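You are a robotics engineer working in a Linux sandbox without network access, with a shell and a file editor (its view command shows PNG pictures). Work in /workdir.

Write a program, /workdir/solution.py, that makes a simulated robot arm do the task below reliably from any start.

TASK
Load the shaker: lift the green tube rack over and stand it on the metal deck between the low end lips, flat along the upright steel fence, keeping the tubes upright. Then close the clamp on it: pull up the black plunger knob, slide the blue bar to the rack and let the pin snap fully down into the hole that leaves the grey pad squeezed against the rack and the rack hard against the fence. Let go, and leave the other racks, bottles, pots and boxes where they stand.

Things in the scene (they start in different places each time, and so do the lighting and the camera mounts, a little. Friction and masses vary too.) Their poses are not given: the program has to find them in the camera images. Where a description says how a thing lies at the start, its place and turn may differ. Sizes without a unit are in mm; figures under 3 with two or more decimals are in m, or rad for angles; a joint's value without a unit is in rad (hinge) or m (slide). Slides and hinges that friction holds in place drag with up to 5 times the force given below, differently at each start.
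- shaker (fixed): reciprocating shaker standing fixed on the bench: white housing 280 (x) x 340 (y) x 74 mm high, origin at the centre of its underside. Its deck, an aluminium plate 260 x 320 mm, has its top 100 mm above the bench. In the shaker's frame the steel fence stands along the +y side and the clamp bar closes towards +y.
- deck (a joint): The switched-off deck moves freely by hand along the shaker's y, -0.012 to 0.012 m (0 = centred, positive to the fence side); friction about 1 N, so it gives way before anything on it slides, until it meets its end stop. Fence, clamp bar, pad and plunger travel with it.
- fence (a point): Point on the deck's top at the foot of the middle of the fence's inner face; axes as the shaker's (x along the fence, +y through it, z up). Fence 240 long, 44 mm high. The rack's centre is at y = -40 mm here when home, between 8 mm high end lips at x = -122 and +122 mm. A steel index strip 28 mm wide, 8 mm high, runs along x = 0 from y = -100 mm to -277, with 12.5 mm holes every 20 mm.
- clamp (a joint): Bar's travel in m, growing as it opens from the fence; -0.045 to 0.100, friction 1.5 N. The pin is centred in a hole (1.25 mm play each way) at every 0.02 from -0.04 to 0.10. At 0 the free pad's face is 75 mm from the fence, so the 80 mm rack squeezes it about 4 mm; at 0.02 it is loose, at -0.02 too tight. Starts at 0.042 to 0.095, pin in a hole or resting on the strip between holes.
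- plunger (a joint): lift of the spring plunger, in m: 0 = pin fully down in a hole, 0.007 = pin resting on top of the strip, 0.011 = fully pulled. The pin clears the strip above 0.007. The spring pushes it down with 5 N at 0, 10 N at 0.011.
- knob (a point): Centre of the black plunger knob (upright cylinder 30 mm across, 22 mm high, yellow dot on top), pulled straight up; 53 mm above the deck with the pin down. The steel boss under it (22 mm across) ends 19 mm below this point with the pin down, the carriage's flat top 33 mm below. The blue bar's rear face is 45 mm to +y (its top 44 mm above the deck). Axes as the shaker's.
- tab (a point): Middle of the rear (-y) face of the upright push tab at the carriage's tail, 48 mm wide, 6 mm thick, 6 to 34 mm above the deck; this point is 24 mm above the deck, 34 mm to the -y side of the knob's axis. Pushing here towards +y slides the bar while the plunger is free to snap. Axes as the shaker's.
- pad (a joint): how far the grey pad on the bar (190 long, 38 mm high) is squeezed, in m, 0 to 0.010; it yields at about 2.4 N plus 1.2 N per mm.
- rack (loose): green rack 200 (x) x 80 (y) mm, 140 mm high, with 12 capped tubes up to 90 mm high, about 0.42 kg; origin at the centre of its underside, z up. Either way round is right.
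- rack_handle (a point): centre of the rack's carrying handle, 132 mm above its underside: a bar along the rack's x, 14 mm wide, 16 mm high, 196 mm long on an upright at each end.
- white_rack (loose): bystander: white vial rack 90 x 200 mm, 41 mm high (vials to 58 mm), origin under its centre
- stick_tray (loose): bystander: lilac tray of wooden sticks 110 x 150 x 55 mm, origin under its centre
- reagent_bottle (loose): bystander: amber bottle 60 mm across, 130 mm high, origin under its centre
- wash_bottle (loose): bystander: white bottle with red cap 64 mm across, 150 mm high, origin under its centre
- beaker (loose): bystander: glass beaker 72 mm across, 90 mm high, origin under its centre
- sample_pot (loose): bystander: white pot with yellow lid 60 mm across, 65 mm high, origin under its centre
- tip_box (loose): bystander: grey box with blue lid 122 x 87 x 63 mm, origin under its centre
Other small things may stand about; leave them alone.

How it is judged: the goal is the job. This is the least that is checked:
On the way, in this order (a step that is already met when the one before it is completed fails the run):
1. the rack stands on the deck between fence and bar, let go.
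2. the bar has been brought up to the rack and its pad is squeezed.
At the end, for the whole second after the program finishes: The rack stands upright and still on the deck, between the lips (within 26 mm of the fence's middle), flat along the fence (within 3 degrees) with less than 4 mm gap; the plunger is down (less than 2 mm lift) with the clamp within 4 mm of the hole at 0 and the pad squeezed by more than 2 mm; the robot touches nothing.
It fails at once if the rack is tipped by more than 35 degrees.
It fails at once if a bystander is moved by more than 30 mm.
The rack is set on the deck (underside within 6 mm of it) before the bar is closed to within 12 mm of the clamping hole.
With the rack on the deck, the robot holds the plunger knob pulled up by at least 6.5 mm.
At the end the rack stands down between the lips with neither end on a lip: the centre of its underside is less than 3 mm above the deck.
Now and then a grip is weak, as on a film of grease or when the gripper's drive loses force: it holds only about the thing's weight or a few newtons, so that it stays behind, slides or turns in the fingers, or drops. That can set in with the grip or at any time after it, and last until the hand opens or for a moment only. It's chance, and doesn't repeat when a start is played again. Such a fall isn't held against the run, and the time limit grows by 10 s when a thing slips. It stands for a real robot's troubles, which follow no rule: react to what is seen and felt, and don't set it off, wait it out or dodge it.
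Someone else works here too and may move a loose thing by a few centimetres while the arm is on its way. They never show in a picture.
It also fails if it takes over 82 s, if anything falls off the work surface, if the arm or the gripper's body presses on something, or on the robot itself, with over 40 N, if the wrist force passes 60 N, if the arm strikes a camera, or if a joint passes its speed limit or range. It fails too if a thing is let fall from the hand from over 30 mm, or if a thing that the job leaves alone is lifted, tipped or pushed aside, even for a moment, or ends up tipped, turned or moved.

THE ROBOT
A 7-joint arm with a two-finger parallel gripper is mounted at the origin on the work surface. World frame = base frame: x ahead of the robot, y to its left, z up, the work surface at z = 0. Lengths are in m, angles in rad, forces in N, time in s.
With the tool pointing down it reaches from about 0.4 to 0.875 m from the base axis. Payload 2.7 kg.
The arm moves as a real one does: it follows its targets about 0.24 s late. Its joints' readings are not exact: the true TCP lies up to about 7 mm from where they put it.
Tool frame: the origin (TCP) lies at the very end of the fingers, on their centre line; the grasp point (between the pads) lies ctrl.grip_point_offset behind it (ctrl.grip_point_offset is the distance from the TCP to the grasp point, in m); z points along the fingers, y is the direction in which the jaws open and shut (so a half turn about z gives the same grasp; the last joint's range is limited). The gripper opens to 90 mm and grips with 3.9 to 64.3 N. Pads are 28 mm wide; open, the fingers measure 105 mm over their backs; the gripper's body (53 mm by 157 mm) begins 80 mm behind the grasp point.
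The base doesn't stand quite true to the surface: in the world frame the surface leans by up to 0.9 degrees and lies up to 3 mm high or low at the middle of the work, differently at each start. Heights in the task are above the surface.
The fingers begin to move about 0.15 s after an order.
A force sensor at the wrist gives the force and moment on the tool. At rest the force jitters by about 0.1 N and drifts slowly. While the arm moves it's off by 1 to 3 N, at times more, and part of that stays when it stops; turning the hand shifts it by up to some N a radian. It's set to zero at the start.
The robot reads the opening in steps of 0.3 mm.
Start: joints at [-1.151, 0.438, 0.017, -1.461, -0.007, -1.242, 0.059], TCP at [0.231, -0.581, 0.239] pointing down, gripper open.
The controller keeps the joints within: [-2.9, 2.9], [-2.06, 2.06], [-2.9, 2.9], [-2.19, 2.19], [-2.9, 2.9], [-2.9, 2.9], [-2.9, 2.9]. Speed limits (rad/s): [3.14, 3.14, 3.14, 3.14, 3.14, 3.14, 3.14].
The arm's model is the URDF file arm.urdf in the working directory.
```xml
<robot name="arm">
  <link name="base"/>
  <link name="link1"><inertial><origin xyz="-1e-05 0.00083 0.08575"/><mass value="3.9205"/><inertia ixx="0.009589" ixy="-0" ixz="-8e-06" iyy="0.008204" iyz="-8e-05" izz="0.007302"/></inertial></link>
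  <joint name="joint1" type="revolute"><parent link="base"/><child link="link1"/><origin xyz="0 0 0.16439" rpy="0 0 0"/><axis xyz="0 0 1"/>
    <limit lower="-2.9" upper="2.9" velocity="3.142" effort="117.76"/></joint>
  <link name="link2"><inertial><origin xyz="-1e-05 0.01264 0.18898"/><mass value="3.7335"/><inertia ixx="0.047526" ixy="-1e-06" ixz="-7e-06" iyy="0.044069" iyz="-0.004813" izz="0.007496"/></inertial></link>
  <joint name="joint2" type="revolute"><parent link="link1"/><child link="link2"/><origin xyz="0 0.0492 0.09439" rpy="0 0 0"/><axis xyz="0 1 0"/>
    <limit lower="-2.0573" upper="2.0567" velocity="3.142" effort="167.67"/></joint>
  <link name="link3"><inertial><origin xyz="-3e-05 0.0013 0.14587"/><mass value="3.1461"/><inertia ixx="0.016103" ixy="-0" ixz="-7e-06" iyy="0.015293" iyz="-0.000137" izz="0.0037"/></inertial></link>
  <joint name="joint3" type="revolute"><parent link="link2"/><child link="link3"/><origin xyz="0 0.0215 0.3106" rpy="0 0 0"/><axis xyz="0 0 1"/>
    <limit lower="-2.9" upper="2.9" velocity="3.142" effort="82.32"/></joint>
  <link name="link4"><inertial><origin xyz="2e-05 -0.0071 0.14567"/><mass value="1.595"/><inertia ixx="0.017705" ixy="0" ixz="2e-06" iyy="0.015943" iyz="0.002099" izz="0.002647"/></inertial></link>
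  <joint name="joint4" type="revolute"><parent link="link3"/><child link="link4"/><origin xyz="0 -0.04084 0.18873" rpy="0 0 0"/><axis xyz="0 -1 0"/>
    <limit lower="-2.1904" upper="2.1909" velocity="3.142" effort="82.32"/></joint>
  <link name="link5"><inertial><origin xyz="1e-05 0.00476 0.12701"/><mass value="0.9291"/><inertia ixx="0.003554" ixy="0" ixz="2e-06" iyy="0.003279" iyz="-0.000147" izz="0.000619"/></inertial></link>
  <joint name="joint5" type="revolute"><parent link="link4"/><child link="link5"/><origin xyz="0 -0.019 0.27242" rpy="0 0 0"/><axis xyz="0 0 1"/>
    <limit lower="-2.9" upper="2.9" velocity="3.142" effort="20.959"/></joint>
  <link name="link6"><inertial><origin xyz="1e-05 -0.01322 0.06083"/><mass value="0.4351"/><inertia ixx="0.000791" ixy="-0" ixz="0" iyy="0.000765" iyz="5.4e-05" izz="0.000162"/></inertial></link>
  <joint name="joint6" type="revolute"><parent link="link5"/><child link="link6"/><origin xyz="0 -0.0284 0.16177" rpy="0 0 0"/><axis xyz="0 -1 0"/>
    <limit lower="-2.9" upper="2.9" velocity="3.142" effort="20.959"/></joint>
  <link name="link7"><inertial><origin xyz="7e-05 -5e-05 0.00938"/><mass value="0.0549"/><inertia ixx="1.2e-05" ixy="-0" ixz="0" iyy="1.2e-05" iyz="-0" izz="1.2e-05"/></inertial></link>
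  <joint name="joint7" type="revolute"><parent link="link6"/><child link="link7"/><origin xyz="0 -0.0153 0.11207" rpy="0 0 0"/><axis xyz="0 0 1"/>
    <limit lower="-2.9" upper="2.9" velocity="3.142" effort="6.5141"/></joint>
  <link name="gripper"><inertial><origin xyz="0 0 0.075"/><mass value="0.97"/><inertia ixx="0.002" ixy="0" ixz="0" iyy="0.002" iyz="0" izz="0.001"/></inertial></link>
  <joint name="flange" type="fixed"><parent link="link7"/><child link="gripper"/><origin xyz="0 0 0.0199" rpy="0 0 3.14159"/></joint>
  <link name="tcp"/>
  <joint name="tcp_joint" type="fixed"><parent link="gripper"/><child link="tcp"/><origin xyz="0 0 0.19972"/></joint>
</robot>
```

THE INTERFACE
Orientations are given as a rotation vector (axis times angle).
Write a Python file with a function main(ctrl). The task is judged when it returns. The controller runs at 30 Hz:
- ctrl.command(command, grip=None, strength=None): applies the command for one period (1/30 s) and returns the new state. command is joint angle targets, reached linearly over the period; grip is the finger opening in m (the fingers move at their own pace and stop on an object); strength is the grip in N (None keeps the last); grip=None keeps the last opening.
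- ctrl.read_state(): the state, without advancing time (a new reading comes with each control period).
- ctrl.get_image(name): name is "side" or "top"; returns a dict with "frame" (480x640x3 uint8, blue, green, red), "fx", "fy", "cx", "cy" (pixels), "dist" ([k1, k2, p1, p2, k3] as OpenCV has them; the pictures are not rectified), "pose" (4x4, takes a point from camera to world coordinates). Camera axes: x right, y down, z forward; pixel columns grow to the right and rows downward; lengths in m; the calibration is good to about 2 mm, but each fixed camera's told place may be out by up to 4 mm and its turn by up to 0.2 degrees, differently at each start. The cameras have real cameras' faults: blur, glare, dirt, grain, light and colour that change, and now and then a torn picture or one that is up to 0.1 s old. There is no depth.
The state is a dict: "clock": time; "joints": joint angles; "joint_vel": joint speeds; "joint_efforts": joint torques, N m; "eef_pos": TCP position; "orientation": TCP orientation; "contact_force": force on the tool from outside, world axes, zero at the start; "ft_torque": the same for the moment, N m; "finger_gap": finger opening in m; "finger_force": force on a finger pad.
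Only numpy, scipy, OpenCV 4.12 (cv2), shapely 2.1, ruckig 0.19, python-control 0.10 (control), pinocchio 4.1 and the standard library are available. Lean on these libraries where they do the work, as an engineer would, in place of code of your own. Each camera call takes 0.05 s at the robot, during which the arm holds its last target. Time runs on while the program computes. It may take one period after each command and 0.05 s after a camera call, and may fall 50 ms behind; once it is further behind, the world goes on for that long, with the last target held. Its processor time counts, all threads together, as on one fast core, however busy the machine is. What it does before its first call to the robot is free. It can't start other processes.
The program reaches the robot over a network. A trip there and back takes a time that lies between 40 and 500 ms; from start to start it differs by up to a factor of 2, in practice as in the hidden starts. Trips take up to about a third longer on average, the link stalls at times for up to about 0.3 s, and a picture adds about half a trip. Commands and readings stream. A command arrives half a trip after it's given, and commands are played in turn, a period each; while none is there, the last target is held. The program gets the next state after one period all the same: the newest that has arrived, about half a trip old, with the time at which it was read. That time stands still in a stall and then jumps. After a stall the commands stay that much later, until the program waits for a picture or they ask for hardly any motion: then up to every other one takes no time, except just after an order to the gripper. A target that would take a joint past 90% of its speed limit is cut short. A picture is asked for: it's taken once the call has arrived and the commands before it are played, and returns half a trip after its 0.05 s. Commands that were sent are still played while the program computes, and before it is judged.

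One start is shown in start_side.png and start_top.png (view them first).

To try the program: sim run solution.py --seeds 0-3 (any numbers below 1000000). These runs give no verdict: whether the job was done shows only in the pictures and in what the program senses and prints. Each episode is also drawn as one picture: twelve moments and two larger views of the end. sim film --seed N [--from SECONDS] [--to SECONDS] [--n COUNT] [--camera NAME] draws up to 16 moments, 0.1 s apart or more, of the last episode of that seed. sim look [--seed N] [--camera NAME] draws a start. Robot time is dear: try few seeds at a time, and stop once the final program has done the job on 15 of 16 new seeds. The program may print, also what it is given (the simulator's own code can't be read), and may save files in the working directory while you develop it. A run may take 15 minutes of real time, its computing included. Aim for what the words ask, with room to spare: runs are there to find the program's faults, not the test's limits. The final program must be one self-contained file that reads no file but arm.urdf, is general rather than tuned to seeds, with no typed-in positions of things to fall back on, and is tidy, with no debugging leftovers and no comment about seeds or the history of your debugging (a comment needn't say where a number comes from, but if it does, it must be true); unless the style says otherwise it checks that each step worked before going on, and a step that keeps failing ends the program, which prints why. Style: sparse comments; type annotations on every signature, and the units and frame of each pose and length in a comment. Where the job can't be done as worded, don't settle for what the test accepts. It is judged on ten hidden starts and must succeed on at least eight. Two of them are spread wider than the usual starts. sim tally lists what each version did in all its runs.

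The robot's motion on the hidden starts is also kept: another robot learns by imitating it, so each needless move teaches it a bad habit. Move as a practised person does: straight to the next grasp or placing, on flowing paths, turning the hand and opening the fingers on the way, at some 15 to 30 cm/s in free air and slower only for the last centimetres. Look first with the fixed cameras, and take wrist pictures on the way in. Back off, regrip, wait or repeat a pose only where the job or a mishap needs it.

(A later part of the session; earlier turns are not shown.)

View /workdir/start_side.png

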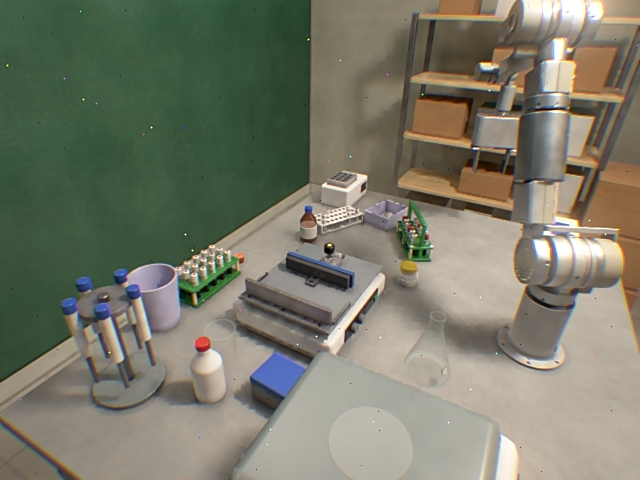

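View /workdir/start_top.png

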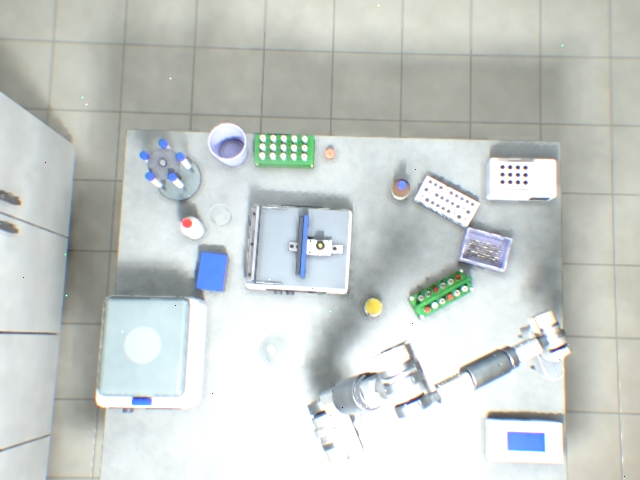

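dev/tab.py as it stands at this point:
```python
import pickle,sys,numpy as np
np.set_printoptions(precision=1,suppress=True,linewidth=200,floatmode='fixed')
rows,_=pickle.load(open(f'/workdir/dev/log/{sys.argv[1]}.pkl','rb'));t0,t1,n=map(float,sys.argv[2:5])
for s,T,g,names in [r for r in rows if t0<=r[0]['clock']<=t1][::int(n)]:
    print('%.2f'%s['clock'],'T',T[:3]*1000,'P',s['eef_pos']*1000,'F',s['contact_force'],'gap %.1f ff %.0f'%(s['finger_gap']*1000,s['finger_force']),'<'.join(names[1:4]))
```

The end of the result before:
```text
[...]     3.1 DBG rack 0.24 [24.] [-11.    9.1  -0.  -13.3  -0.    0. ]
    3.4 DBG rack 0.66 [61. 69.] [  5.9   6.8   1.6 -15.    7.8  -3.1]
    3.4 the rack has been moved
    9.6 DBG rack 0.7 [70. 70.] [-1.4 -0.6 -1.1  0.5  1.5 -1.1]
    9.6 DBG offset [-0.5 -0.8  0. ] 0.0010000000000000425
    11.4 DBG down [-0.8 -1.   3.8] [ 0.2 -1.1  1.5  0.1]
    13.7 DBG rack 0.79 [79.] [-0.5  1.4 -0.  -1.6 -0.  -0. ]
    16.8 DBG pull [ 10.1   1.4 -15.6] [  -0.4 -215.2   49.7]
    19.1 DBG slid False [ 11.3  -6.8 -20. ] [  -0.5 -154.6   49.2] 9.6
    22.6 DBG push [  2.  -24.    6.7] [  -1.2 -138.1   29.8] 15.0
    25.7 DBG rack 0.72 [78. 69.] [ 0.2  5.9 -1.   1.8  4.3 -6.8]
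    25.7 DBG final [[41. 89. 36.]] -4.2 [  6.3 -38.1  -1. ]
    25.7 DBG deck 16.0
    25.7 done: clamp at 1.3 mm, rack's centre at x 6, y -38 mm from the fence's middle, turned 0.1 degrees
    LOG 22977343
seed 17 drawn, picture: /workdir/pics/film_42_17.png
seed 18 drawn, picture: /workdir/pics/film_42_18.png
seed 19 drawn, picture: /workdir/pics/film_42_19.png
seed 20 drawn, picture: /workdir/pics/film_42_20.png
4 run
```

View /workdir/pics/film_42_18.png

View /workdir/pics/film_35_15.png

```bash
cd /workdir/dev; python - <<'E'
import pickle,cv2,numpy as np
rows,ims=pickle.load(open('log/22989190.pkl','rb'))
cv2.imwrite('a.png',np.vstack([np.hstack([ims[0][1]['frame'],ims[1][1]['frame']]),np.hstack([ims[4][1]['frame'],ims[5][1]['frame']])]))
print([(n,s['clock']) for n,_,s,_ in ims])
E
python tab.py 22989190 7 13 6
```

View /workdir/dev/a.png

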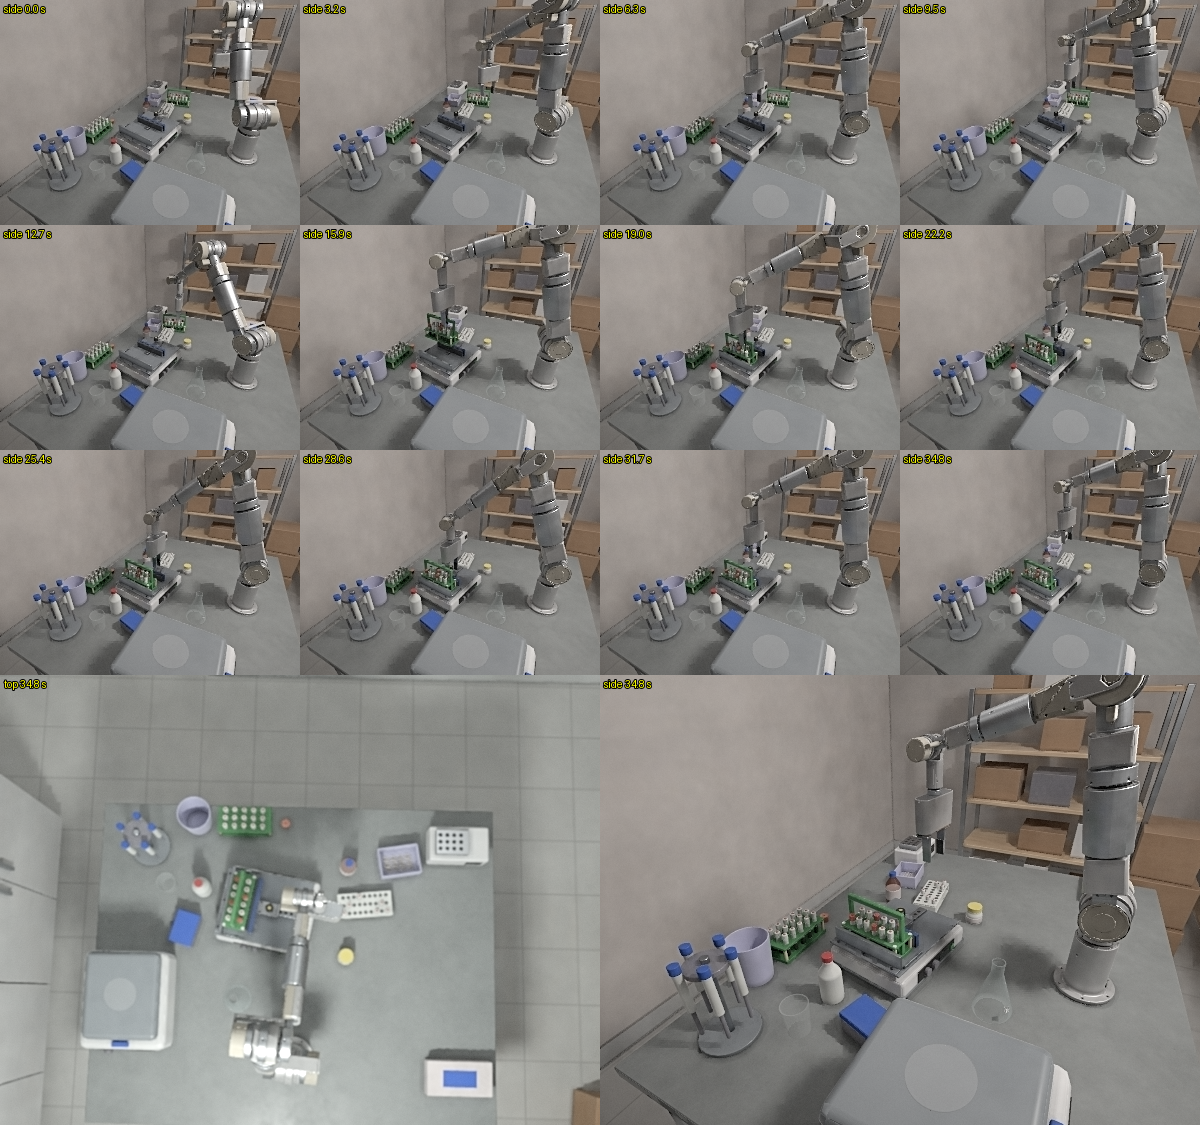

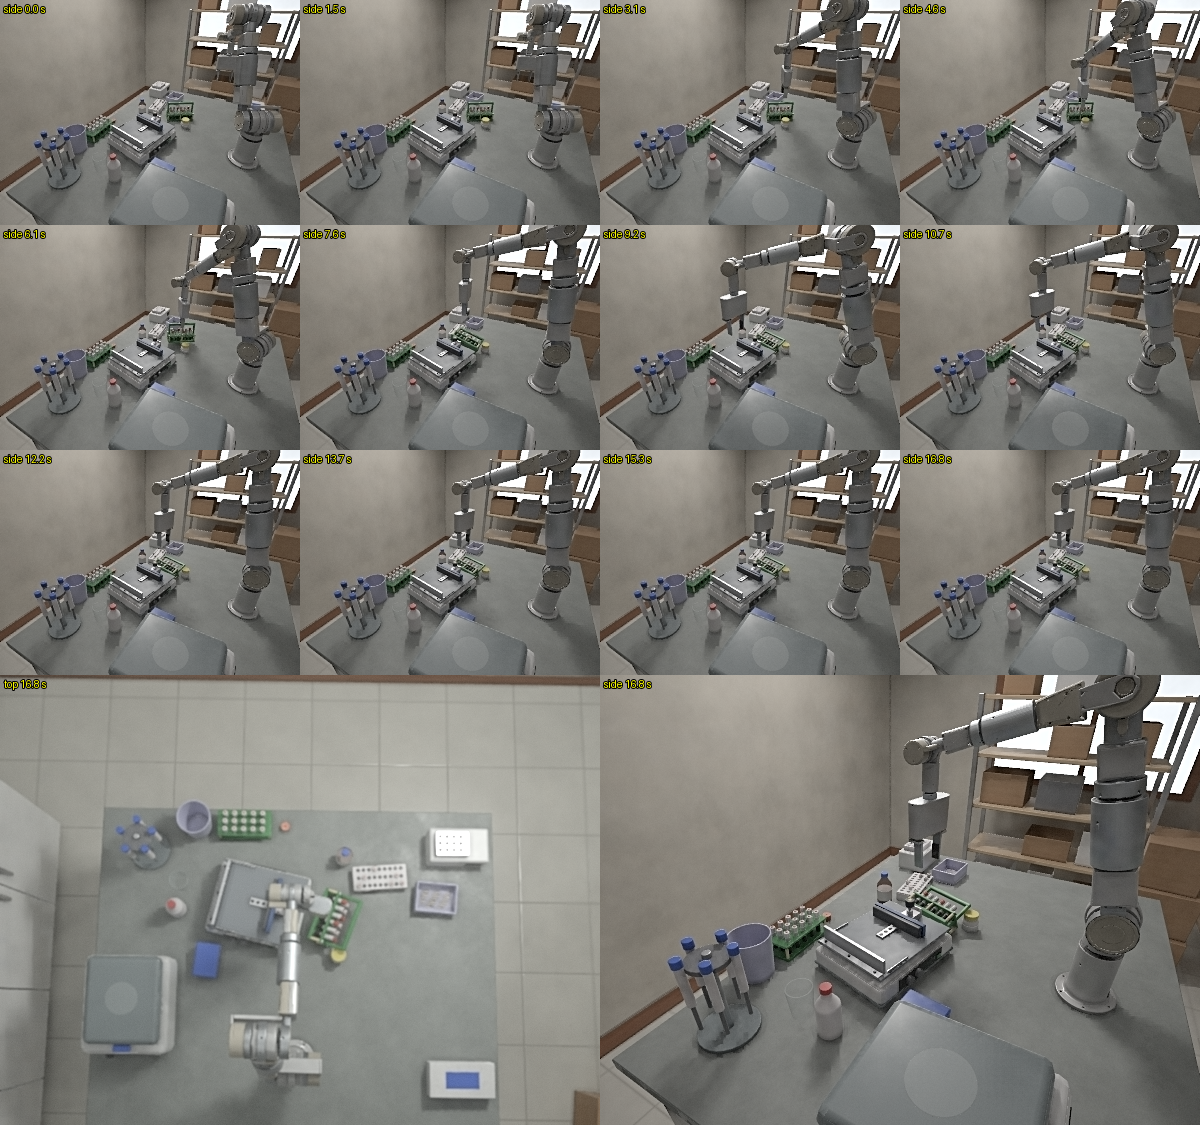

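```text
[('top', 0.2167), ('side', 0.5333), ('side', 4.65), ('top', 5.025), ('top', 7.5167), ('side', 7.8417), ('top', 16.8417), ('side', 17.1667), ('side', 21.7583), ('top', 32.9917), ('side', 33.3)]
7.00 T [500.1 -76.8 278.9] P [500.8 -74.1 278.2] F [-0.5 -1.4 -0.0] gap 80.1 ff 0 hold<settle<clear_view
8.08 T [500.1 -76.8 278.9] P [500.0 -77.1 278.9] F [ 0.1 -1.2  0.2] gap 80.1 ff 0 move<grasp_rack<load
8.27 T [500.7 -83.7 276.6] P [500.0 -77.1 278.9] F [-0.1 -1.2  0.2] gap 80.1 ff 0 move<grasp_rack<load
8.49 T [ 502.9 -109.9  267.8] P [500.0 -77.2 278.9] F [ 0.5 -1.0 -0.5] gap 80.1 ff 0 move<grasp_rack<load
8.70 T [ 505.3 -138.2  258.2] P [498.8 -84.4 278.9] F [-1.1 -1.6  0.9] gap 80.1 ff 0 move<grasp_rack<load
8.89 T [ 507.7 -166.6  248.7] P [ 501.3 -105.2  272.9] F [ 0.6 -0.6 -2.3] gap 80.1 ff 0 move<grasp_rack<load
9.10 T [ 510.2 -194.9  239.1] P [ 503.6 -132.5  263.6] F [-0.7 -1.1  0.6] gap 80.1 ff 0 move<grasp_rack<load
9.31 T [ 512.6 -223.2  229.6] P [ 506.1 -161.5  253.9] F [ 1.0 -0.5  0.6] gap 80.1 ff 0 move<grasp_rack<load
9.50 T [ 515.0 -251.6  220.0] P [ 508.5 -188.6  244.8] F [ 0.1 -0.6 -0.3] gap 80.1 ff 0 move<grasp_rack<load
9.70 T [ 517.4 -279.9  210.5] P [ 510.9 -216.9  235.4] F [ 0.8 -2.0 -0.5] gap 80.1 ff 0 move<grasp_rack<load
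9.91 T [ 519.9 -308.2  200.9] P [ 513.4 -246.3  225.5] F [ 0.4 -1.4  1.0] gap 80.1 ff 0 move<grasp_rack<load
10.09 T [ 522.3 -336.6  191.4] P [ 515.7 -272.3  216.9] F [ 1.2 -0.8  0.8] gap 80.1 ff 0 move<grasp_rack<load
10.30 T [ 524.7 -364.9  181.8] P [ 518.2 -301.8  207.0] F [-0.6 -1.6 -0.6] gap 80.1 ff 0 move<grasp_rack<load
10.50 T [ 527.1 -393.2  172.3] P [ 520.6 -330.1  197.6] F [ 1.8 -1.9  0.7] gap 80.1 ff 0 move<grasp_rack<load
10.70 T [ 529.5 -421.4  162.6] P [ 523.1 -358.5  188.1] F [ 0.8 -1.8  0.4] gap 80.1 ff 0 move<grasp_rack<load
10.89 T [ 530.9 -437.0  148.4] P [ 525.9 -386.0  179.1] F [ 1.3 -2.1  0.2] gap 80.1 ff 0 move<grasp_rack<load
11.10 T [ 530.9 -437.5  128.6] P [ 529.4 -415.7  169.0] F [ 1.9 -2.4 -0.0] gap 80.1 ff 0 move<grasp_rack<load
11.31 T [ 530.9 -437.5  111.0] P [ 529.4 -432.5  152.0] F [ 0.4 -1.6  0.8] gap 80.1 ff 0 move<grasp_rack<load
11.50 T [ 530.9 -437.5  107.4] P [ 533.2 -438.6  135.7] F [ 1.1 -1.5  1.6] gap 80.1 ff 0 hold<grip<grasp_rack
11.69 T [ 530.9 -437.5  107.4] P [ 532.2 -437.4  117.2] F [ 0.6 -0.6 -0.3] gap 80.1 ff 0 hold<grip<grasp_rack
11.89 T [ 530.9 -437.5  107.4] P [ 531.6 -437.1  109.3] F [ 0.1 -1.1 -0.2] gap 72.5 ff 0 hold<grip<grasp_rack
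12.08 T [ 530.9 -437.5  107.4] P [ 531.5 -437.2  108.0] F [ 0.3 -1.6  0.1] gap 50.2 ff 0 hold<grip<grasp_rack
12.29 T [ 530.9 -437.5  107.4] P [ 531.4 -437.2  107.6] F [ 0.3 -1.8 -0.2] gap 25.1 ff 0 hold<grip<grasp_rack
12.50 T [ 530.9 -437.5  107.4] P [ 531.5 -437.3  107.5] F [ 0.3 -1.3  0.8] gap 13.0 ff 50 move<carry_rack<load
12.68 T [ 530.9 -437.5  115.6] P [ 531.5 -437.3  107.5] F [ 0.1 -1.4  0.9] gap 13.0 ff 50 move<carry_rack<load
12.88 T [ 530.9 -437.5  154.6] P [ 531.5 -437.3  107.5] F [ 0.5 -1.3  0.9] gap 13.0 ff 50 move<carry_rack<load
```

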